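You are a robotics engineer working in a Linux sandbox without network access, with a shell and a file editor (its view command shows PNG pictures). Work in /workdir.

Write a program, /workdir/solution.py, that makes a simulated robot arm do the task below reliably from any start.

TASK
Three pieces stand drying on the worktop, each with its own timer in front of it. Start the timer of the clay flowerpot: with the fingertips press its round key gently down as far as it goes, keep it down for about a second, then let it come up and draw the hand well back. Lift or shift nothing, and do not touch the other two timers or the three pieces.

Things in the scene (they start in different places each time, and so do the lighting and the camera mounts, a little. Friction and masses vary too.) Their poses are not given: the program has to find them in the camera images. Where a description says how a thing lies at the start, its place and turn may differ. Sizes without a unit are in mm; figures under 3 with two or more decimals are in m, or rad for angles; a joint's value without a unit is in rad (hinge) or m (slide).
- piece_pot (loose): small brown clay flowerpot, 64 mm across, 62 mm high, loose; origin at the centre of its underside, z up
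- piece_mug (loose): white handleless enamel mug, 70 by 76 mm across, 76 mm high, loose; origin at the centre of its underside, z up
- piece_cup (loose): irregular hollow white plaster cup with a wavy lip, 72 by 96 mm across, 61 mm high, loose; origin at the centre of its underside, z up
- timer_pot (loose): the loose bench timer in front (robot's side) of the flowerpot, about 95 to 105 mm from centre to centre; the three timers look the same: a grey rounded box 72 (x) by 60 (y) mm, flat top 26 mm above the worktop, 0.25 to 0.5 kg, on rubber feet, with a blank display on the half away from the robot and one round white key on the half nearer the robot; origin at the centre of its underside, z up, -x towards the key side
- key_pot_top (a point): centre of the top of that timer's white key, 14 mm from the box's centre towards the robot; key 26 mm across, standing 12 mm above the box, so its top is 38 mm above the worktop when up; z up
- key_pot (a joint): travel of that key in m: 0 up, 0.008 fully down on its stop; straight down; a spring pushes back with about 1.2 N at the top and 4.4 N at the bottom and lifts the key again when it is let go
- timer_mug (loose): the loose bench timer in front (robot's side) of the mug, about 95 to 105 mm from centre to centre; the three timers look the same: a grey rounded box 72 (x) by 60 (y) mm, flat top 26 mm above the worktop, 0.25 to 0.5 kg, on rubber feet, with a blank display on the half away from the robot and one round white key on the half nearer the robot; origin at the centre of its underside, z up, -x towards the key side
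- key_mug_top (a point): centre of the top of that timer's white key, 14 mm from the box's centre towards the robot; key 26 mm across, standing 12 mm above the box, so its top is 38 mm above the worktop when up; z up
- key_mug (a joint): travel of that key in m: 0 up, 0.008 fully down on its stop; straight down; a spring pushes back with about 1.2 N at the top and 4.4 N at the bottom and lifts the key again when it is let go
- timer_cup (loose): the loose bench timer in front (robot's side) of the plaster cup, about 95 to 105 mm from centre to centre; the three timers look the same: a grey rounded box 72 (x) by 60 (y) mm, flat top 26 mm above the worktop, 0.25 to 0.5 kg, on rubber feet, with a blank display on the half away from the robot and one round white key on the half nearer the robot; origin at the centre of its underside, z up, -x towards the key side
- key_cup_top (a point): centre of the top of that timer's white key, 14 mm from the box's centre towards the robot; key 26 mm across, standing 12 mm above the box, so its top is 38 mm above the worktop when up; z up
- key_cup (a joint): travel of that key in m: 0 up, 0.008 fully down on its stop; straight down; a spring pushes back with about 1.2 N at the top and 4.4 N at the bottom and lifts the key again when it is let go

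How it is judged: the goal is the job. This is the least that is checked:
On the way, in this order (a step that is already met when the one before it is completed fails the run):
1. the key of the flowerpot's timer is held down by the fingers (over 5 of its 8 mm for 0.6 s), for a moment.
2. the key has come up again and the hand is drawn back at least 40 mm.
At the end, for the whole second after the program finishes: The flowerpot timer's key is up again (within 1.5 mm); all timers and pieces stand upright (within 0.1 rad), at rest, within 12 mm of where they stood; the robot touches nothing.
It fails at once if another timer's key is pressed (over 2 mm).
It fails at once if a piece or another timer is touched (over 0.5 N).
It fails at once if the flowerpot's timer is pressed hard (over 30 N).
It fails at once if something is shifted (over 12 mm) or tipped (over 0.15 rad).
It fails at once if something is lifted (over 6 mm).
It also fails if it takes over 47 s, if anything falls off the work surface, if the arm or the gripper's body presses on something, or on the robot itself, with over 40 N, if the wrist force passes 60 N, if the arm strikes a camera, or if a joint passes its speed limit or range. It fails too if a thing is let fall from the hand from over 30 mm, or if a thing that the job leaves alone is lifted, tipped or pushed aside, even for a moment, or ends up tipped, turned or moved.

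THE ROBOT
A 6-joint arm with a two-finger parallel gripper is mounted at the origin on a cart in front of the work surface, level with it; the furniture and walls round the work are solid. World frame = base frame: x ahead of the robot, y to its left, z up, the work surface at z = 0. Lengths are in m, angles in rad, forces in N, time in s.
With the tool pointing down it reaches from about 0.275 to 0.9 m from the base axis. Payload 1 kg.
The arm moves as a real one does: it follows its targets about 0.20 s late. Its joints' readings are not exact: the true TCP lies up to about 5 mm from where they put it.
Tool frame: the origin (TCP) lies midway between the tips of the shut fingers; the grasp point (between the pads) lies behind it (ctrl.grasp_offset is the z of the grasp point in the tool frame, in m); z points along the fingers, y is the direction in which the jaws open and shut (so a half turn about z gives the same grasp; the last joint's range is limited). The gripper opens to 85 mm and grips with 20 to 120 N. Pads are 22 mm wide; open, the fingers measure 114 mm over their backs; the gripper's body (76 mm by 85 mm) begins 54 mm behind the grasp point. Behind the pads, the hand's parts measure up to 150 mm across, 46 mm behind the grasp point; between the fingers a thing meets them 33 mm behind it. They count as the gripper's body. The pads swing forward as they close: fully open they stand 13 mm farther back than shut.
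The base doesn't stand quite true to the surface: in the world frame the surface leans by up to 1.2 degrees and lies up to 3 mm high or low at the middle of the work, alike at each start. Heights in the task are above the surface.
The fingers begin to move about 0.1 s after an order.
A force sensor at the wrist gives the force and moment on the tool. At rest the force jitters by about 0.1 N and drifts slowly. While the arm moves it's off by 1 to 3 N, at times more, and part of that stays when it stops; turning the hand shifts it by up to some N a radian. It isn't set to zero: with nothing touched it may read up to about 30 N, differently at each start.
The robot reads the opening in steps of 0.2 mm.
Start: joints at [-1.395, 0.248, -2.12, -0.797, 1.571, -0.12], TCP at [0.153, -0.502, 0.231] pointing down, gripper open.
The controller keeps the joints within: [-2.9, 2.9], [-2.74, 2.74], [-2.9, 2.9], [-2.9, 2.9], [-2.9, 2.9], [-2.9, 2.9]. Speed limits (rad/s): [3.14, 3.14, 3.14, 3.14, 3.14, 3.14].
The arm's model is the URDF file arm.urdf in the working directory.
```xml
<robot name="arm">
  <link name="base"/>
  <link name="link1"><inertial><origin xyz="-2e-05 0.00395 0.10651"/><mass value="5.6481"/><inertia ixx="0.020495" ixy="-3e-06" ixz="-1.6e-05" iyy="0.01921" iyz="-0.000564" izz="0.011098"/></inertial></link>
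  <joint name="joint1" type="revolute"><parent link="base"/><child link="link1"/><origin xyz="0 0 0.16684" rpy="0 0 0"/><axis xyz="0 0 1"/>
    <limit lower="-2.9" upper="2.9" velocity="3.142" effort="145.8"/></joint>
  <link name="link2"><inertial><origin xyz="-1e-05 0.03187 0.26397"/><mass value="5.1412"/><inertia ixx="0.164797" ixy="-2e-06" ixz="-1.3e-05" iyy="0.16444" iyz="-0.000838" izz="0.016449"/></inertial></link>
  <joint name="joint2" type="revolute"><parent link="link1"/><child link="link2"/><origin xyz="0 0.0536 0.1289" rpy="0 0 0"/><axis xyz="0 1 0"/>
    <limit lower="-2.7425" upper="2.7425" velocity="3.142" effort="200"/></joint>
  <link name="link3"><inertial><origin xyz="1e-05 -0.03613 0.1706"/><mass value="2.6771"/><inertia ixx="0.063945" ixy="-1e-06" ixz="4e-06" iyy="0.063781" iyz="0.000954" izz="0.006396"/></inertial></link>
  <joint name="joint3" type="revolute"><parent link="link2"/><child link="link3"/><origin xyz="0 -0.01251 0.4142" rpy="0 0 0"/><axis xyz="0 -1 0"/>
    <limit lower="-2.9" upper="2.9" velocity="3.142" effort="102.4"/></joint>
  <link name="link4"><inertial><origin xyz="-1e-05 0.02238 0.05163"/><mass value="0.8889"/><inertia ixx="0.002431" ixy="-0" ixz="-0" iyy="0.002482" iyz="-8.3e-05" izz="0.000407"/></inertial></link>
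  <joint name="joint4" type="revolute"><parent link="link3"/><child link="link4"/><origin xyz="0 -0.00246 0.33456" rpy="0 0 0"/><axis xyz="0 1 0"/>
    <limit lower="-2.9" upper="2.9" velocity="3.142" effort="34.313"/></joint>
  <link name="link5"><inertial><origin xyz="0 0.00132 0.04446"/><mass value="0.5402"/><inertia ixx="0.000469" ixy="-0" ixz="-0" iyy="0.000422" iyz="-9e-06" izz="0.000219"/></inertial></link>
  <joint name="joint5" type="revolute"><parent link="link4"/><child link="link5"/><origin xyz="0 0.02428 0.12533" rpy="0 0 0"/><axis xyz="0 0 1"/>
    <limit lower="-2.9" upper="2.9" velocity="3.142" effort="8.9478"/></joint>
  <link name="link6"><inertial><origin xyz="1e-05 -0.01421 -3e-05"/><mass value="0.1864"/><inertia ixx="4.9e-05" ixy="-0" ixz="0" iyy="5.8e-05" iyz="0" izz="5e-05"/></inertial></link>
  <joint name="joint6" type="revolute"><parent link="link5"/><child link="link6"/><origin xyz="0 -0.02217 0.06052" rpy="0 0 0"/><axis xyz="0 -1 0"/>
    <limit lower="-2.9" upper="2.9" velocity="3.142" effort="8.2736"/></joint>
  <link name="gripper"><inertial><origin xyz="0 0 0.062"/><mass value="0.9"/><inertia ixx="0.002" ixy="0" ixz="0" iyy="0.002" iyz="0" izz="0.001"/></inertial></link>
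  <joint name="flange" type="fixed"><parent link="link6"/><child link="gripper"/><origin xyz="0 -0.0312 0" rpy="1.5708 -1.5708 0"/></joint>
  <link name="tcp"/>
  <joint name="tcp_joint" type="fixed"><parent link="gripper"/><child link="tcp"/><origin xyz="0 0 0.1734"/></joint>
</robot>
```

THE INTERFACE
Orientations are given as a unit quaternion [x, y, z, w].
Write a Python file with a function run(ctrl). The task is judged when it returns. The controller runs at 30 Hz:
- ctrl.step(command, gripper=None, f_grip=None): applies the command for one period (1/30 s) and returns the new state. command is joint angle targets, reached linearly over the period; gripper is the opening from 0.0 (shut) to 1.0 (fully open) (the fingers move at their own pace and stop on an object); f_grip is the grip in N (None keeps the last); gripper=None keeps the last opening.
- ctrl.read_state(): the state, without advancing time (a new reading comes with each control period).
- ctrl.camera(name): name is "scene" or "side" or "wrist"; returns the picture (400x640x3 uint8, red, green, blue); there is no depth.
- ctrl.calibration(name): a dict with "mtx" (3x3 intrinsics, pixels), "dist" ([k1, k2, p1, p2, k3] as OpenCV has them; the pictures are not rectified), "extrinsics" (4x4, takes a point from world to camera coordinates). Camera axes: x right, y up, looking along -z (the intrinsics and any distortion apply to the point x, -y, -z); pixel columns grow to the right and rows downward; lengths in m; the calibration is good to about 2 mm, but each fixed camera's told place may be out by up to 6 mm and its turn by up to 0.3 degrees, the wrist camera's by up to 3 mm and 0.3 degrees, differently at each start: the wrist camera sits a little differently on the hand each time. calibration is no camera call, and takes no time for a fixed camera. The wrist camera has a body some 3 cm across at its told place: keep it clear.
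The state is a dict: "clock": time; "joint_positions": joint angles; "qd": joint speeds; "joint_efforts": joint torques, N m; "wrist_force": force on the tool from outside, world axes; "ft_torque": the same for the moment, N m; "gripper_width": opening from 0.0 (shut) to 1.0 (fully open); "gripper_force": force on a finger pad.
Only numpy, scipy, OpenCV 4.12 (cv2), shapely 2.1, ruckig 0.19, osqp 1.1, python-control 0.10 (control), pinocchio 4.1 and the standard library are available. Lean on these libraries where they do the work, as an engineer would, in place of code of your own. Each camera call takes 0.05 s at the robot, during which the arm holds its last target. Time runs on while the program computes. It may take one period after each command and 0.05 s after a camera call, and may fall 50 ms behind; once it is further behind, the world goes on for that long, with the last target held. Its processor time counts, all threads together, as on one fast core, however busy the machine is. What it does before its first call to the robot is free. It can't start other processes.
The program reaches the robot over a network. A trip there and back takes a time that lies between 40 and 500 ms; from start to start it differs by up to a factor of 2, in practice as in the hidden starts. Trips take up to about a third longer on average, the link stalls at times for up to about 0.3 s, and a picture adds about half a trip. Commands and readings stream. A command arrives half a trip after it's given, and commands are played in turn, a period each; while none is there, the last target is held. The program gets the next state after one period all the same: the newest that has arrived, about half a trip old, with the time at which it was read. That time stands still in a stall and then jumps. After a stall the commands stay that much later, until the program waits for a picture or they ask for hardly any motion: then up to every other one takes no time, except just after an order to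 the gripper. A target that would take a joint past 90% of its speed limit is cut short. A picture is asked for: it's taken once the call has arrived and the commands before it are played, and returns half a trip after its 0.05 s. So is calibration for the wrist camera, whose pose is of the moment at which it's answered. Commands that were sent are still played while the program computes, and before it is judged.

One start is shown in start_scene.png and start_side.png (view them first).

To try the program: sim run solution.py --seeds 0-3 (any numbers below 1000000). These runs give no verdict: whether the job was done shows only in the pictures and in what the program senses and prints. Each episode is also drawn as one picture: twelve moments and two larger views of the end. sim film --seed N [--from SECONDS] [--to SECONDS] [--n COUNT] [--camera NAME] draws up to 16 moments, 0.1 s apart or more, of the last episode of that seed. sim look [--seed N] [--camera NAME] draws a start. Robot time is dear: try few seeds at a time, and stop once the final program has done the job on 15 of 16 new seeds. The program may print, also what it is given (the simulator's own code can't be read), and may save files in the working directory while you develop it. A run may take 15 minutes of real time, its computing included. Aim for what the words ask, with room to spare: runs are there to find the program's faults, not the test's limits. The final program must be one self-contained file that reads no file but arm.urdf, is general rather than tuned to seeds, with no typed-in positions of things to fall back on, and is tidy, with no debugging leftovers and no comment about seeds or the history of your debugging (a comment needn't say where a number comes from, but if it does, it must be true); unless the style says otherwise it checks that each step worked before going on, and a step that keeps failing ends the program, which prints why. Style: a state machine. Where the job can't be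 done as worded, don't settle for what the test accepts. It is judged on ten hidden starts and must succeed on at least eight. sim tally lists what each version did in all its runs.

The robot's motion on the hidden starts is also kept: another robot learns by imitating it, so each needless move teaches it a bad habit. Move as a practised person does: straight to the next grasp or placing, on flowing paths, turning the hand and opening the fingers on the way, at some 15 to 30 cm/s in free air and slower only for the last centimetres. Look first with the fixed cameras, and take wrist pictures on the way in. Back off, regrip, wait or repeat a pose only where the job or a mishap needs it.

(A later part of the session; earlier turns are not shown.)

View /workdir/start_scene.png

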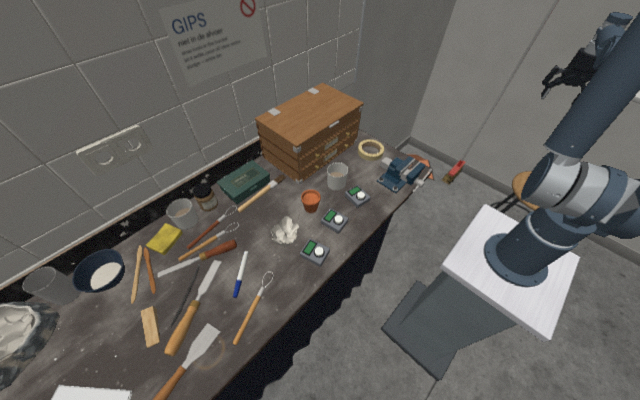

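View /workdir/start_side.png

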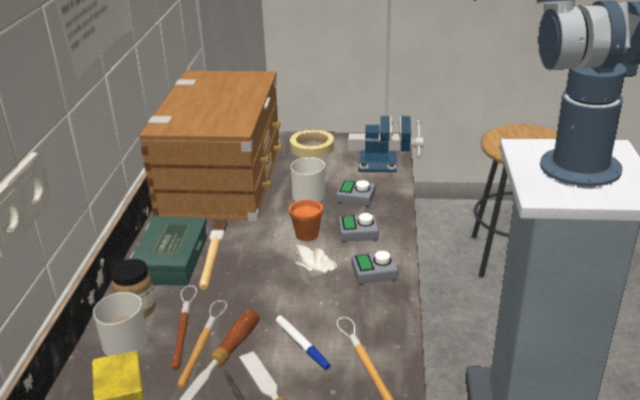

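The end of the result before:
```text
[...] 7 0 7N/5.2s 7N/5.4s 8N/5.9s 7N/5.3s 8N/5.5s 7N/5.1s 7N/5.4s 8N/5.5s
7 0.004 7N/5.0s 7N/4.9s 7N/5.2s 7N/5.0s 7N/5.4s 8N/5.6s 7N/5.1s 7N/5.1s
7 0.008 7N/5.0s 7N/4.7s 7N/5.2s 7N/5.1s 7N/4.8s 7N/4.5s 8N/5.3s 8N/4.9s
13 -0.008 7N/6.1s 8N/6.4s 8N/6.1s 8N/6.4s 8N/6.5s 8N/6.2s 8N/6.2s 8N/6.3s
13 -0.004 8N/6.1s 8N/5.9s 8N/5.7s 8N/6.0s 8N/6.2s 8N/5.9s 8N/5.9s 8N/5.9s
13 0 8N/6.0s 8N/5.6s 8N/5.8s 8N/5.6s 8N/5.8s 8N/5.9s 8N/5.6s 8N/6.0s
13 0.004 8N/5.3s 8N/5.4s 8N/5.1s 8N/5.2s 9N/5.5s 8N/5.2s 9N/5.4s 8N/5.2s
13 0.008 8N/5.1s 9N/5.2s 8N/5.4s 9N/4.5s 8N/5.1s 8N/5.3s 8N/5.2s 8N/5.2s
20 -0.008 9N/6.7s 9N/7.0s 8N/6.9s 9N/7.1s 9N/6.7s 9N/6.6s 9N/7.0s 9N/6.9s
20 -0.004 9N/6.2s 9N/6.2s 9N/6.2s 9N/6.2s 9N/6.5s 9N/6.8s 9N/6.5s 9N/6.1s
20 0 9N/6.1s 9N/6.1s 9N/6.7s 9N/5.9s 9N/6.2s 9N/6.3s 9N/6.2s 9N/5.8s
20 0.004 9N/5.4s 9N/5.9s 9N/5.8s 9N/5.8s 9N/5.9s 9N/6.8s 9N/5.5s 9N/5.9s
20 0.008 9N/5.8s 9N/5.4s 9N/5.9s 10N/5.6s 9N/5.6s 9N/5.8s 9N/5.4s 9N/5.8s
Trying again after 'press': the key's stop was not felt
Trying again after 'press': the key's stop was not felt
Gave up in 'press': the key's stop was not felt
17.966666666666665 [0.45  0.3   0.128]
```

```bash
cd /workdir; sim run solution.py --seeds 100-105
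```

```text
seed 100: ran (12.72 s, 0.07 s of it while the program computed)
  peaks (forces smoothed over 0.04 s; joint_speed as a share of its limit): {'wrist_N': 9.43, 'joint_speed': 0.3}
  printed:
    The key is on its stop, 8.2 mm down.
    It was held there with 6.9 N.
    Done: the key is up again and the hand is clear.
seed 101: ran (12.84 s)
  peaks (forces smoothed over 0.04 s; joint_speed as a share of its limit): {'wrist_N': 11.3, 'joint_speed': 0.29}
  printed:
    The key is on its stop, 8.1 mm down.
    It was held there with 7.6 N.
    Done: the key is up again and the hand is clear.
seed 102: ran (12.1 s, 0.1 s of it while the program computed)
  peaks (forces smoothed over 0.04 s; joint_speed as a share of its limit): {'wrist_N': 8.39, 'joint_speed': 0.28}
  printed:
    The key is on its stop, 7.9 mm down.
    It was held there with 7.2 N.
    Done: the key is up again and the hand is clear.
seed 103: ran (12.82 s)
  peaks (forces smoothed over 0.04 s; joint_speed as a share of its limit): {'wrist_N': 9.54, 'joint_speed': 0.29}
  printed:
    The key is on its stop, 8.1 mm down.
    It was held there with 6.9 N.
    Done: the key is up again and the hand is clear.
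seed 104: ran (11.79 s, 0.06 s of it while the program computed)
  peaks (forces smoothed over 0.04 s; joint_speed as a share of its limit): {'wrist_N': 8.44, 'joint_speed': 0.28}
  printed:
    The key is on its stop, 8.1 mm down.
    It was held there with 7.0 N.
    Done: the key is up again and the hand is clear.
seed 105: ran (12.12 s, 0.07 s of it while the program computed)
  peaks (forces smoothed over 0.04 s; joint_speed as a share of its limit): {'wrist_N': 10.1, 'joint_speed': 0.28}
  printed:
    The key is on its stop, 8.2 mm down.
    It was held there with 7.2 N.
    Done: the key is up again and the hand is clear.
seed 100 drawn, picture: /workdir/pics/film_16_100.png
seed 101 drawn, picture: /workdir/pics/film_16_101.png
seed 102 drawn, picture: /workdir/pics/film_16_102.png
seed 103 drawn, picture: /workdir/pics/film_16_103.png
seed 104 drawn, picture: /workdir/pics/film_16_104.png
seed 105 drawn, picture: /workdir/pics/film_16_105.png
6 run
```

```bash
cd /workdir; cat > dev/ends.py <<'E'
import cv2,numpy as np,glob,sys
t=[]
for s in sys.argv[1:]:
    im=cv2.imread(sorted(glob.glob(f'pics/film_*_{s}.png'))[-1]);t.append(cv2.resize(im[675:],None,fx=.75,fy=.75,interpolation=cv2.INTER_AREA))
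cv2.imwrite('pics/a.png',np.vstack([np.hstack(t[i:i+2]) for i in range(0,len(t),2)]))
E
python dev/ends.py 100 101 102 103 104 105; p=$(sim film --seed 101 --from 6.5 --to 11.5 --n 12 --camera wrist | grep -o '/workdir[^ ]*png'); cp $p pics/b.png
```

View /workdir/pics/a.png

View /workdir/pics/b.png

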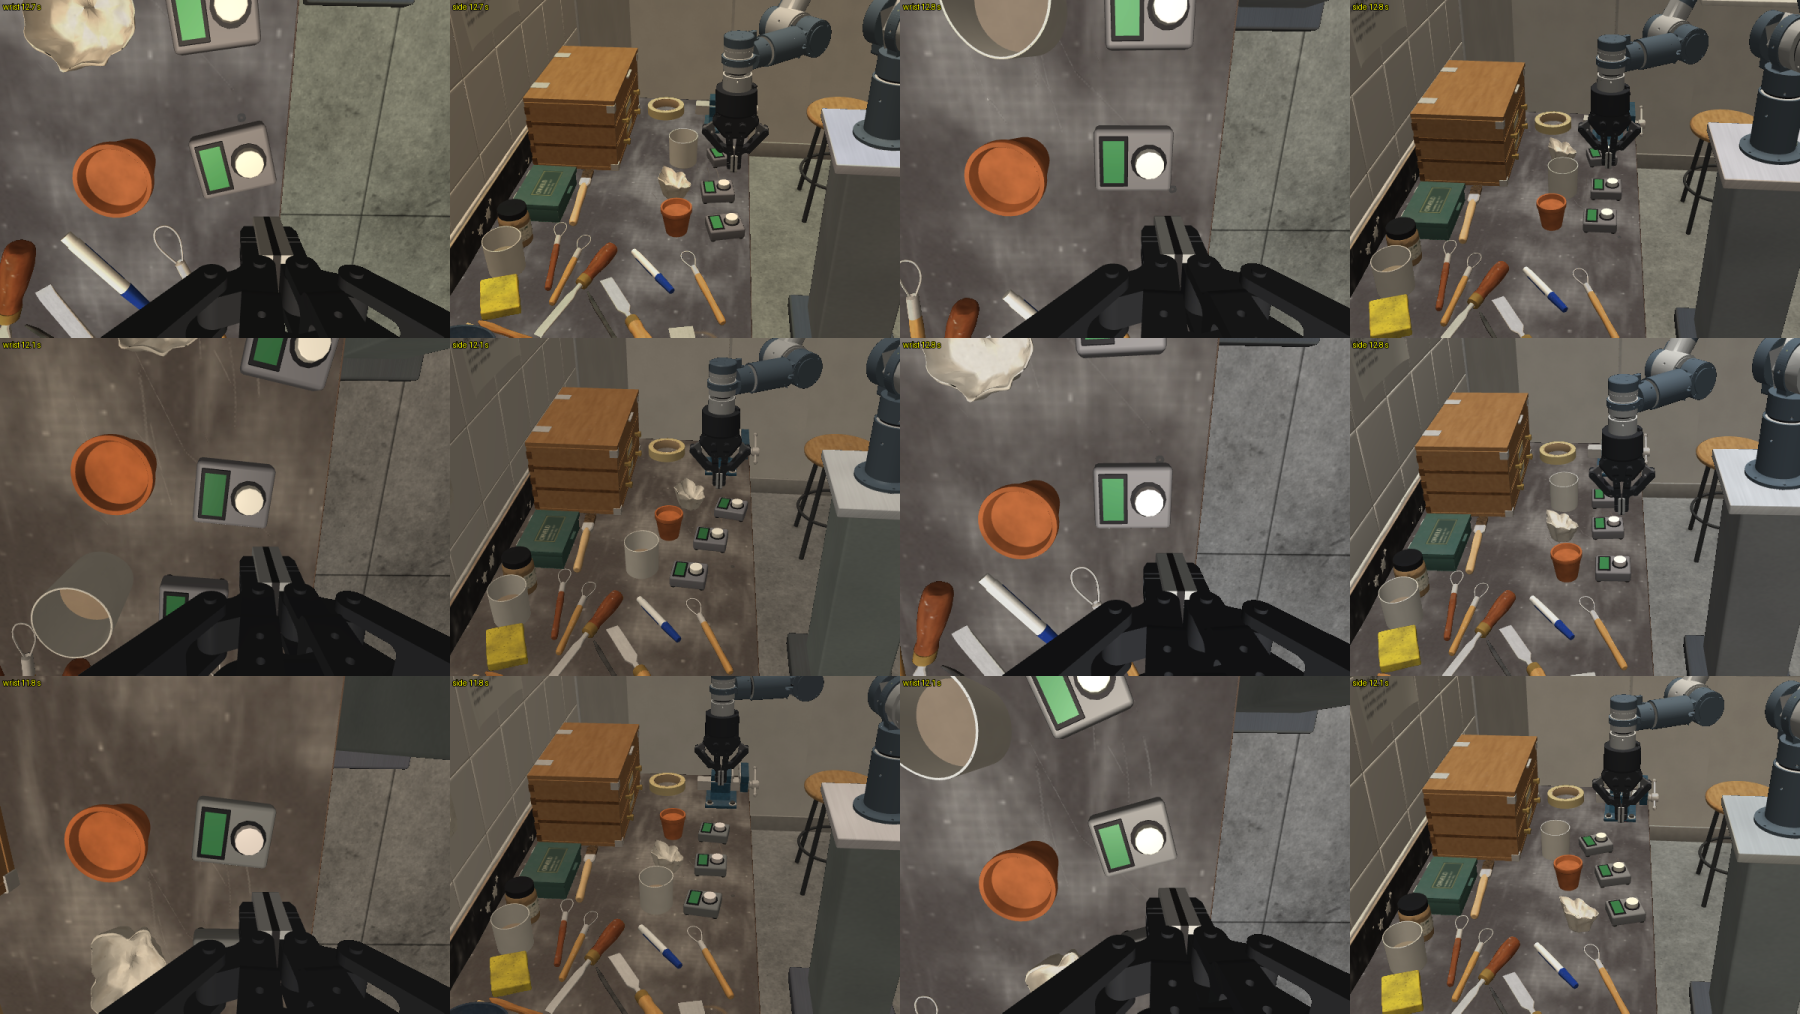

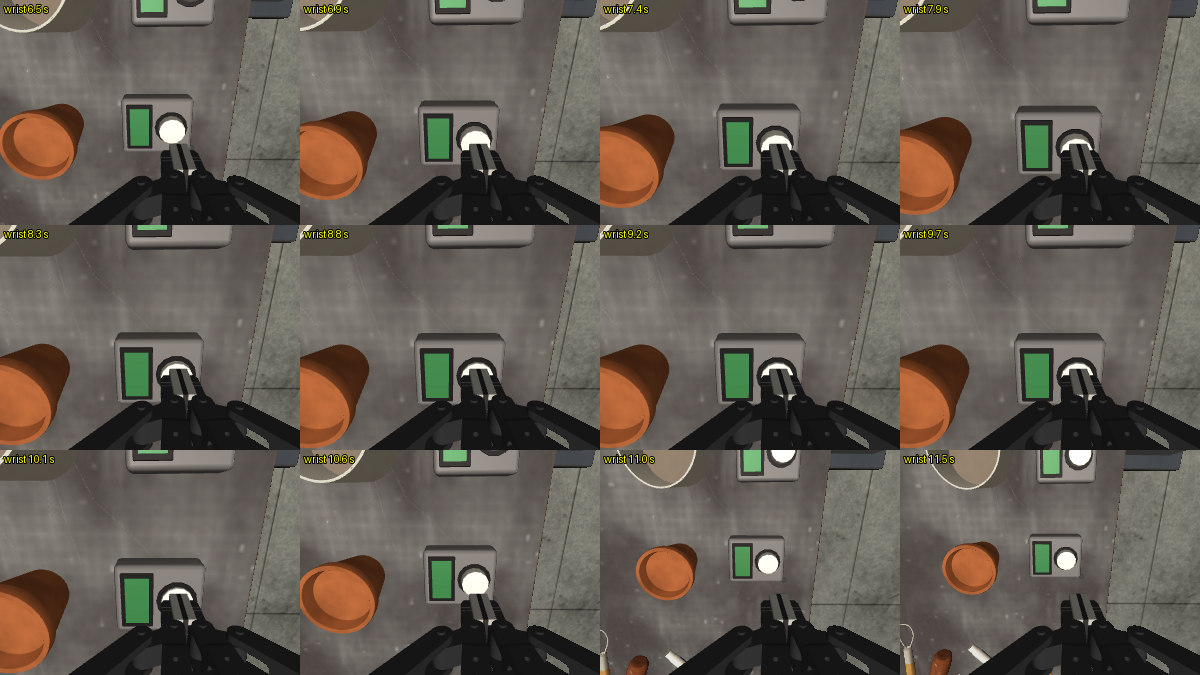

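```bash
cd /workdir; sim run solution.py --seeds 106-110 | grep -v drawn; sim run solution.py --seeds 111-115 | grep -v drawn; python dev/ends.py $(seq 106 115); sim tally; cat solution.py
```

View /workdir/pics/a.png

```text
seed 106: ran (12.95 s)
  peaks (forces smoothed over 0.04 s; joint_speed as a share of its limit): {'wrist_N': 9.61, 'joint_speed': 0.28}
  printed:
    The key is on its stop, 8.1 mm down.
    It was held there with 6.9 N.
    Done: the key is up again and the hand is clear.
seed 107: ran (12.97 s, 0.05 s of it while the program computed)
  peaks (forces smoothed over 0.04 s; joint_speed as a share of its limit): {'wrist_N': 9.7, 'joint_speed': 0.28}
  printed:
    The key is on its stop, 8.0 mm down.
    It was held there with 7.0 N.
    Done: the key is up again and the hand is clear.
seed 108: ran (13.18 s, 0.05 s of it while the program computed)
  peaks (forces smoothed over 0.04 s; joint_speed as a share of its limit): {'wrist_N': 8.77, 'joint_speed': 0.28}
  printed:
    The key is on its stop, 8.0 mm down.
    It was held there with 6.7 N.
    Done: the key is up again and the hand is clear.
seed 109: ran (12.83 s, 0.05 s of it while the program computed)
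  peaks (forces smoothed over 0.04 s; joint_speed as a share of its limit): {'wrist_N': 9.64, 'joint_speed': 0.29}
  printed:
    The key is on its stop, 8.0 mm down.
    It was held there with 7.1 N.
    Done: the key is up again and the hand is clear.
seed 110: ran (13.16 s, 0.05 s of it while the program computed)
  peaks (forces smoothed over 0.04 s; joint_speed as a share of its limit): {'wrist_N': 8.14, 'joint_speed': 0.28}
  printed:
    The key is on its stop, 8.2 mm down.
    It was held there with 6.8 N.
    Done: the key is up again and the hand is clear.
5 run
seed 111: ran (12.69 s, 0.05 s of it while the program computed)
  peaks (forces smoothed over 0.04 s; joint_speed as a share of its limit): {'wrist_N': 9.65, 'joint_speed': 0.29}
  printed:
    The key is on its stop, 8.0 mm down.
    It was held there with 6.9 N.
    Done: the key is up again and the hand is clear.
seed 112: ran (11.91 s)
  peaks (forces smoothed over 0.04 s; joint_speed as a share of its limit): {'wrist_N': 9.77, 'joint_speed': 0.27}
  printed:
    The key is on its stop, 8.2 mm down.
    It was held there with 7.3 N.
    Done: the key is up again and the hand is clear.
seed 113: ran (11.97 s)
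  peaks (forces smoothed over 0.04 s; joint_speed as a share of its limit): {'wrist_N': 10.51, 'joint_speed': 0.28}
  printed:
    The key is on its stop, 8.0 mm down.
    It was held there with 7.9 N.
    Done: the key is up again and the hand is clear.
seed 114: ran (11.52 s)
  peaks (forces smoothed over 0.04 s; joint_speed as a share of its limit): {'wrist_N': 8.82, 'joint_speed': 0.28}
  printed:
    The key is on its stop, 8.1 mm down.
    It was held there with 6.9 N.
    Done: the key is up again and the hand is clear.
seed 115: ran (12.05 s)
  peaks (forces smoothed over 0.04 s; joint_speed as a share of its limit): {'wrist_N': 9.42, 'joint_speed': 0.28}
  printed:
    The key is on its stop, 8.2 mm down.
    It was held there with 7.3 N.
    Done: the key is up again and the hand is clear.
5 run
version 1, dev/grab.py: 4 runs, on seeds 0-3; peak wrist force 1 N, highest fall 0 mm, largest shift of a thing to be left alone 0 mm
version 2, dev/probe.py: 2 runs, on seeds 0-1; peak wrist force 18 N, highest fall 0 mm, largest shift of a thing to be left alone 0 mm
version 3, dev/rec.py: 4 runs, on seeds 2,10-11,23; peak wrist force 10 N, highest fall 0 mm, largest shift of a thing to be left alone 0 mm
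version 4, solution.py as it stands: 16 runs, on seeds 100-115; peak wrist force 11 N, highest fall 0 mm, largest shift of a thing to be left alone 0 mm
"""Start the flowerpot's timer: press its key down, hold it, let it up and draw back.

A state machine: look -> approach -> aim -> press -> hold -> withdraw -> confirm.
The fixed cameras pick the timer, one wrist picture on the way in locates its key,
and the wrist force tells where the key's top and its stop are.
"""
from collections import Counter, namedtuple

import cv2
import numpy as np
import pinocchio as pin
import shapely
from ruckig import InputParameter, Ruckig, Trajectory
from scipy.interpolate import BPoly
from scipy.ndimage import gaussian_filter1d, map_coordinates
from scipy.optimize import least_squares
from scipy.signal import correlate
from scipy.spatial.transform import Rotation, Slerp

cv2.setNumThreads(1)

DT = 1 / 30
UP = np.array([0.0, 0.0, 1.0])
TRIES = 3

# The things (m, N)
BOX_TOP = 0.026
KEY_TOP = 0.038
KEY_RADIUS = 0.0124     # of the key's top as it shows in the wrist pictures
KEY_TRAVEL = 0.008
KEY_TO_BOX = 0.014
KEY_TO_DISPLAY = 0.031
SPRING_TOP, SPRING_BOTTOM = 1.2, 4.4
POT_HEIGHT = 0.062
POT_TO_BOX = 0.100

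# The hand points down with its jaws along x, so that its wide side clears the neighbours.
HAND = np.array([[0.0, -1.0, 0.0], [-1.0, 0.0, 0.0], [0.0, 0.0, -1.0]])
GRIP = 20.0

# The motion (m, s, N)
TRAVEL_SPEED = 0.28
NEAR_SPEED = 0.18
ACCELERATION = 0.5
JERK = 2.0
BASE_CLEARANCE = 0.40   # the way to the bench bows outwards towards this radius
HOVER = 0.090           # height over the key for the wrist picture
SETTLE_STEPS = 4        # for the arm to catch up with its target before a wrist picture
FEEL_FROM = 0.010       # height over the key at which the slow descent begins
DRAW_BACK = 0.120
PRESS_SPEED = 0.012
PRESS_BRAKING = 0.05
CREEP_SPEED = 0.0006
STOP_FORCE = 5.8        # more than the spring alone gives: the key is on its stop
SQUEEZE = 0.0008        # the most that the held target lies below the stop
HOLD_TIME = 0.55        # the lag of link and arm makes this up to about a second

Timer = namedtuple("Timer", "key centre")


class StepFailed(Exception):
    """A step did not work; `retry` is the state to go on from, if there is one."""

    def __init__(self, why, retry=None):
        super().__init__(why)
        self.retry = retry


# ---------------------------------------------------------------- vision

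class View:
    """A picture and the geometry of the camera that took it."""

    def __init__(self, image, calibration, pose=None):
        if pose is None:
            pose = np.linalg.inv(calibration["extrinsics"])
        self.image = image
        self.hsv = cv2.cvtColor(image, cv2.COLOR_RGB2HSV)
        self.mtx = np.asarray(calibration["mtx"], float)
        self.dist = np.asarray(calibration["dist"], float)
        self.axes = pose[:3, :3] * [1, -1, -1]
        self.eye = pose[:3, 3]

    def brightness(self, points, z):
        """The least of red, green and blue where the points (..., 2) at height z are seen."""
        flat = points.reshape(-1, 2)
        local = (np.c_[flat, np.full(len(flat), z)] - self.eye) @ self.axes
        pixels = cv2.projectPoints(local, np.zeros(3), np.zeros(3), self.mtx, self.dist)[0][:, 0]
        values = map_coordinates(self.image.min(axis=2), pixels.T[::-1], output=float, order=1)
        return values.reshape(points.shape[:-1])

    def on_plane(self, pixels, z):
        """Where the pixels' rays meet the level plane at height z."""
        pixels = np.array(pixels, float).reshape(-1, 1, 2)
        flat = cv2.undistortPoints(pixels, self.mtx, self.dist)[:, 0]
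        rays = np.c_[flat, np.ones(len(flat))] @ self.axes.T
        return (self.eye + rays * (z - self.eye[2]) / rays[:, 2:])[:, :2]

    def patches(self, hsv_low, hsv_high, z, least_pixels):
        """The patches of one colour, as polygons in the level plane at height z."""
        mask = cv2.inRange(self.hsv, hsv_low, hsv_high)
        for outline in cv2.findContours(mask, cv2.RETR_EXTERNAL, cv2.CHAIN_APPROX_SIMPLE)[0]:
            if cv2.contourArea(outline) >= least_pixels:
                patch = shapely.Polygon(self.on_plane(outline, z)).buffer(1e-4)
                if not patch.is_empty:
                    yield patch


def find_timers(view):
    """The timers, placed by their green displays."""
    timers = []
    for display in view.patches((42, 60, 35), (85, 255, 255), BOX_TOP, 12):
        a, b, c = shapely.get_coordinates(shapely.oriented_envelope(display))[:3]
        short, long = sorted((b - a, c - b), key=np.linalg.norm)
        if 0.011 < np.linalg.norm(short) < 0.030 and 0.030 < np.linalg.norm(long) < 0.052:
            ahead = np.array([long[1], -long[0]]) / np.linalg.norm(long)
            ahead *= np.sign(ahead[0])
            key = np.array(display.centroid.coords[0]) - KEY_TO_DISPLAY * ahead
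            timers.append(Timer(key, key + KEY_TO_BOX * ahead))
    return timers


def find_pots(view):
    """Centres of clay-coloured patches as wide as the pot's rim.

    The light shifts the hue that parts clay from wood, so several limits are tried
    and the pot comes up once for each that suits.
    """
    for hue_limit in range(10, 19):
        for patch in view.patches((0, 105, 35), (hue_limit, 255, 255), POT_HEIGHT, 100):
            if patch.area < 0.02:
                radius = shapely.maximum_inscribed_circle(patch, 0.001)
                if 0.023 < radius.length < 0.040:
                    yield np.array(radius.coords[0])


def stands_before(point, pot, distance, slack):
    """Whether the point lies at about this distance from the pot, on the robot's side."""
    gap = pot - point
    return abs(np.linalg.norm(gap) - distance) < slack and gap[0] > abs(gap[1])


def find_pot_timer(view):
    """The timer that stands in front of the pot, or None."""
    timers = find_timers(view)
    votes = Counter(i for pot in find_pots(view) for i, timer in enumerate(timers)
                    if stands_before(timer.centre, pot, POT_TO_BOX, 0.018))
    ranked = votes.most_common(2)
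    if not ranked or (len(ranked) == 2 and ranked[0][1] <= 2 * ranked[1][1]):
        return None
    return timers[ranked[0][0]]


def find_white_disc(view, near):
    """The place (x, y) within 30 mm of `near` that looks most like a key in its dark collar."""
    offsets = np.moveaxis(np.mgrid[-48:49, -48:49], 0, -1) * 0.001
    picture = view.brightness(near + offsets, KEY_TOP)
    radius = np.linalg.norm(offsets[30:-30, 30:-30], axis=2)
    disc, collar = radius < KEY_RADIUS, (radius > KEY_RADIUS + 0.001) & (radius < KEY_RADIUS + 0.004)
    contrast = correlate(picture, disc / disc.sum() - collar / collar.sum(), mode="valid")
    return near + offsets[18:-18, 18:-18].reshape(-1, 2)[contrast.argmax()]


def locate_key(view, near):
    """The centre of the top of the key near the place (x, y) in a close view, or None.

    A circle is fitted to the rim, leaving out the arc where the key's white side shows.
    Its apparent size gives the distance from the camera.
    """
    centre = find_white_disc(view, near)
    away = centre - view.eye[:2]
    angles = np.arctan2(away[1], away[0]) + np.radians(np.arange(-105, 106, 3))
    spokes = np.c_[np.cos(angles), np.sin(angles)]
    for reach in (0.005, 0.002):
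        radii = KEY_RADIUS + np.linspace(-reach, reach, 81)
        values = view.brightness(centre + spokes[:, None] * radii[:, None], KEY_TOP)
        sigma = 0.0004 / (radii[1] - radii[0])
        edges = gaussian_filter1d(values, sigma, order=1, mode="nearest").argmin(axis=1)
        rim = centre + spokes * radii[edges, None]
        fit = least_squares(lambda c: np.linalg.norm(rim - c[:2], axis=1) - c[2],
                            [*centre, KEY_RADIUS], loss="cauchy", f_scale=0.0003)
        centre, radius = fit.x[:2], fit.x[2]
    if np.mean(np.abs(fit.fun) < 0.0005) < 0.7 or abs(radius / KEY_RADIUS - 1) > 0.08:
        return None
    return view.eye + (np.r_[centre, KEY_TOP] - view.eye) * KEY_RADIUS / radius


# ---------------------------------------------------------------- touch

def fit_key_contact(heights, forces):
    """The height at which the fingertips met the key, and the force sensor's zero.

    The key's spring law is fitted to the descent so far. Until the key is met,
    the best fit is the lowest height reached.
    """
    heights, forces = np.array(heights), np.array(forces)
    tops = np.arange(heights.min(), heights.max() + 1e-4, 1e-4)
    depth = tops[:, None] - heights
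    spring = np.interp(depth, [0, 2e-4, KEY_TRAVEL], [0, SPRING_TOP, SPRING_BOTTOM])
    rest = forces - spring
    best = rest.var(axis=1).argmin()
    return tops[best], rest[best].mean()


# ---------------------------------------------------------------- motion

def progress(length, speed, end_speed=0.0):
    """The share of a way of this length that is covered after each period."""
    order = InputParameter(1)
    order.target_position, order.target_velocity = [length], [end_speed]
    order.max_velocity, order.max_acceleration, order.max_jerk = [speed], [ACCELERATION], [JERK]
    trajectory = Trajectory(1)
    Ruckig(1).calculate(order, trajectory)
    times = np.linspace(0, trajectory.duration, int(np.ceil(trajectory.duration / DT)) + 1)
    return np.clip([trajectory.at_time(t)[0][0] / length for t in times[1:]], 0, 1)


class Arm:
    """Moves the TCP through the controller and keeps the last target and reading."""

    def __init__(self, ctrl):
        self.ctrl = ctrl
        self.model = pin.buildModelFromUrdf("arm.urdf")
        self.data = self.model.createData()
        self.tcp = self.model.getFrameId("tcp")
        self.state = ctrl.read_state()
        self.joints = np.array(self.state["joint_positions"])
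        start = self.pose()
        self.target, self.rotation = start[:3, 3], start[:3, :3]
        self.lens = ctrl.calibration("wrist")
        self.mount = np.linalg.inv(self.lens["extrinsics"] @ start)
        self.finger_order = {}

    def forward(self, joints):
        pin.framesForwardKinematics(self.model, self.data, np.asarray(joints))
        return self.data.oMf[self.tcp].homogeneous.copy()

    def inverse(self, position, rotation):
        joints = self.joints
        for _ in range(20):
            pose = self.forward(joints)
            error = np.r_[position - pose[:3, 3], pin.log3(rotation @ pose[:3, :3].T)]
            if np.abs(error).max() < 1e-6 and np.all(np.abs(joints) < self.model.upperPositionLimit):
                return joints
            jacobian = pin.computeFrameJacobian(self.model, self.data, joints, self.tcp,
                                                pin.LOCAL_WORLD_ALIGNED)
            joints = joints + np.linalg.solve(jacobian, error)
        raise StepFailed(f"the arm cannot reach {np.round(position, 3)}")

    def pose(self):
        return self.forward(self.state["joint_positions"])

    def wrist_view(self):
        for _ in range(SETTLE_STEPS):
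            self.step(self.target)
        image = self.ctrl.camera("wrist")
        self.state = self.ctrl.read_state()
        return View(image, self.lens, self.pose() @ self.mount)

    def shut_fingers(self):
        """The order goes out with the next step."""
        self.finger_order = {"gripper": 0.0, "f_grip": GRIP}

    def step(self, position):
        self.joints = self.inverse(position, self.rotation)
        self.target = position
        self.state = self.ctrl.step(self.joints, **self.finger_order)
        self.finger_order = {}

    def glide(self, points, speed, end_speed=0.0):
        """Follow the Bezier curve from the last target over `points`, turning to HAND on the way."""
        curve = BPoly(np.array([self.target, *points])[:, None], [0, 1])
        knots = np.linspace(0, 1, 400)
        arc = np.r_[0, np.linalg.norm(np.diff(curve(knots), axis=0), axis=1).cumsum()]
        turn = Slerp([0, 1], Rotation.from_matrix([self.rotation, HAND]))
        for share in progress(arc[-1], speed, end_speed):
            self.rotation = turn(share).as_matrix()
            self.step(curve(np.interp(share * arc[-1], arc, knots)))


# ---------------------------------------------------------------- the job

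class Job:
    """Each state is a method that returns the next state or raises StepFailed."""

    def __init__(self, ctrl):
        self.ctrl = ctrl
        self.arm = Arm(ctrl)
        self.key = None         # centre of the top of the key
        self.force_zero = None

    def run(self):
        failures = Counter()
        state = self.look
        while state is not None:
            try:
                state = state()
            except StepFailed as failure:
                failures[state] += 1
                if failure.retry is None or failures[state] >= TRIES:
                    self.clear_the_key()
                    print(f"Gave up in '{state.__name__}': {failure}")
                    return
                print(f"Trying again after '{state.__name__}': {failure}")
                state = failure.retry
        print("Done: the key is up again and the hand is clear.")

    def pressing_force(self):
        return self.arm.state["wrist_force"][2] - self.force_zero

    def clear_the_key(self):
        """Rise straight to the hovering height if the hand is well below it."""
        if self.key is not None and self.arm.target[2] < self.key[2] + HOVER / 2:
            self.arm.glide([np.r_[self.arm.target[:2], self.key[2] + HOVER]], NEAR_SPEED)

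    def look(self):
        """Pick the pot's timer with the fixed cameras."""
        views = [View(self.ctrl.camera(name), self.ctrl.calibration(name))
                 for name in ("scene", "side")]
        keys = [timer.key for timer in map(find_pot_timer, views) if timer is not None]
        if not keys:
            raise StepFailed("no timer is seen in front of a flowerpot", self.look)
        if np.linalg.norm(keys[0] - keys[-1]) > 0.045:
            raise StepFailed("the fixed cameras pick different timers", self.look)
        self.key = np.r_[np.mean(keys, axis=0), KEY_TOP]
        return self.approach

    def approach(self):
        """Sweep over the clutter and curve down to above the key, shutting the fingers."""
        start = self.arm.target
        above = np.r_[self.key[:2], start[2]]
        midway = (start + above) / 2
        midway[:2] *= max(1.0, BASE_CLEARANCE / np.linalg.norm(midway[:2]))
        self.arm.shut_fingers()
        self.arm.glide([midway, above, self.key + HOVER * UP], TRAVEL_SPEED)
        return self.aim

    def aim(self):
        """See from close by that this is the pot's timer, and just where its key is."""
        view = self.arm.wrist_view()
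        if self.arm.state["gripper_width"] > 0.05:
            raise StepFailed("the fingers are not shut", self.aim)
        if np.linalg.norm(self.arm.pose()[:3, 3] - self.arm.target) > 0.010:
            raise StepFailed("the hand has not arrived over the key", self.aim)
        key = locate_key(view, self.key[:2])
        if key is None:
            raise StepFailed("no key is seen under the hand", self.aim)
        if not any(stands_before(key[:2], pot, POT_TO_BOX + KEY_TO_BOX, 0.025)
                   for pot in find_pots(view)):
            raise StepFailed("the pot is not seen behind this timer", self.aim)
        self.key = key
        return self.press

    def press(self):
        """Come down on the key and push it to its stop.

        The link is too slow to halt on feeling the stop, so the target slows to a creep
        one key travel below the key's top or, until that is felt, below the fingertips.
        """
        arm = self.arm
        entry = self.key + FEEL_FROM * UP
        arm.glide([entry + 0.6 * (arm.target[2] - entry[2]) * UP, entry], NEAR_SPEED, PRESS_SPEED)
        top, self.force_zero = entry[2], arm.state["wrist_force"][2]
        heights, forces = [], []
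        while self.pressing_force() < STOP_FORCE:
            if arm.target[2] < self.key[2] - KEY_TRAVEL - FEEL_FROM:
                raise StepFailed("the key's stop was not felt", self.back_off)
            room = max(arm.target[2] - (top - KEY_TRAVEL), 0.0)
            speed = np.clip(np.sqrt(2 * PRESS_BRAKING * room), CREEP_SPEED, PRESS_SPEED)
            arm.step(arm.target - speed * DT * UP)
            height = arm.pose()[2, 3]
            if height < entry[2]:
                heights.append(height)
                forces.append(arm.state["wrist_force"][2])
                top, self.force_zero = fit_key_contact(heights, forces)
        if not heights or top - heights[-1] < 0.8 * KEY_TRAVEL:
            raise StepFailed("the fingertips met something that does not give", self.back_off)
        print(f"The key is on its stop, {1000 * (top - heights[-1]):.1f} mm down.")
        return self.hold

    def hold(self):
        """Keep the key on its stop."""
        arm = self.arm
        seat = np.r_[arm.target[:2], max(arm.target[2], arm.pose()[2, 3] - SQUEEZE)]
        until = arm.state["clock"] + HOLD_TIME
        forces = []
        while arm.state["clock"] < until:
            arm.step(seat)
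            forces.append(self.pressing_force())
        if np.median(forces) < SPRING_BOTTOM:
            raise StepFailed("the key did not stay down", self.back_off)
        print(f"It was held there with {np.median(forces):.1f} N.")
        return self.withdraw

    def withdraw(self):
        """Let the key up and draw the hand back, in one rise."""
        self.arm.glide([self.arm.target + DRAW_BACK * UP], NEAR_SPEED)
        return self.confirm

    def confirm(self):
        """See that the hand is clear and the key stands as it stood before."""
        view = self.arm.wrist_view()
        if self.arm.pose()[2, 3] < self.key[2] + HOVER:
            raise StepFailed("the hand is not drawn back", self.confirm)
        key = locate_key(view, self.key[:2])
        if key is None or np.linalg.norm(key - self.key) > 0.6 * KEY_TRAVEL:
            raise StepFailed("the key is not seen back in its place", self.confirm)
        return None

    def back_off(self):
        """After a failed press, rise and aim afresh."""
        self.clear_the_key()
        return self.aim


def run(ctrl):
    Job(ctrl).run()
```

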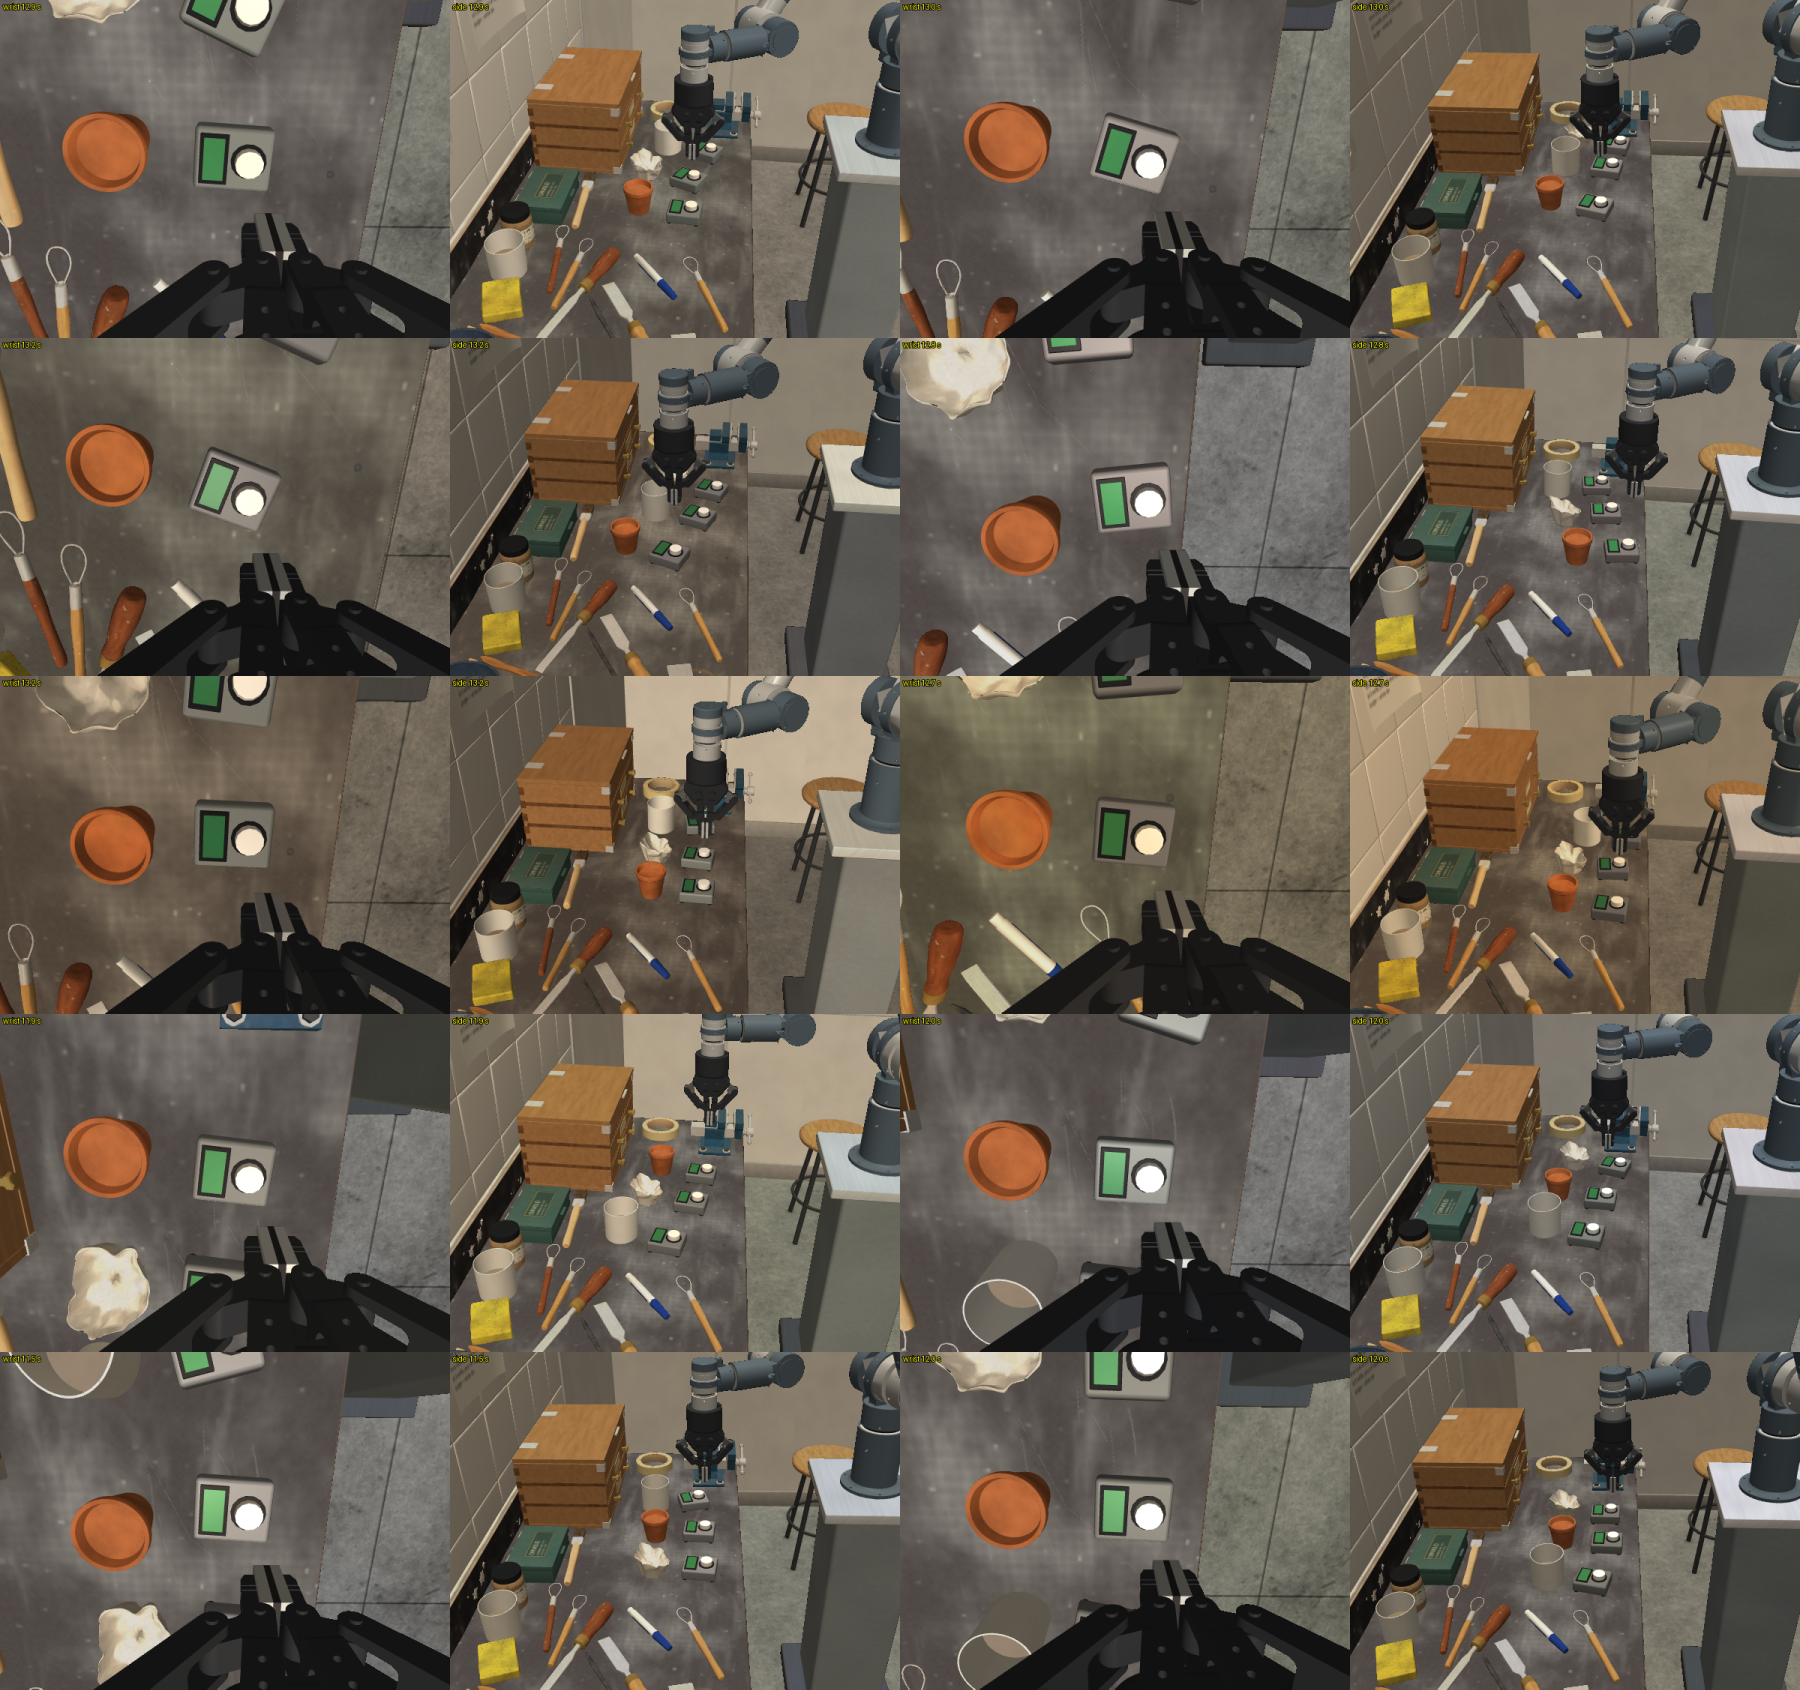

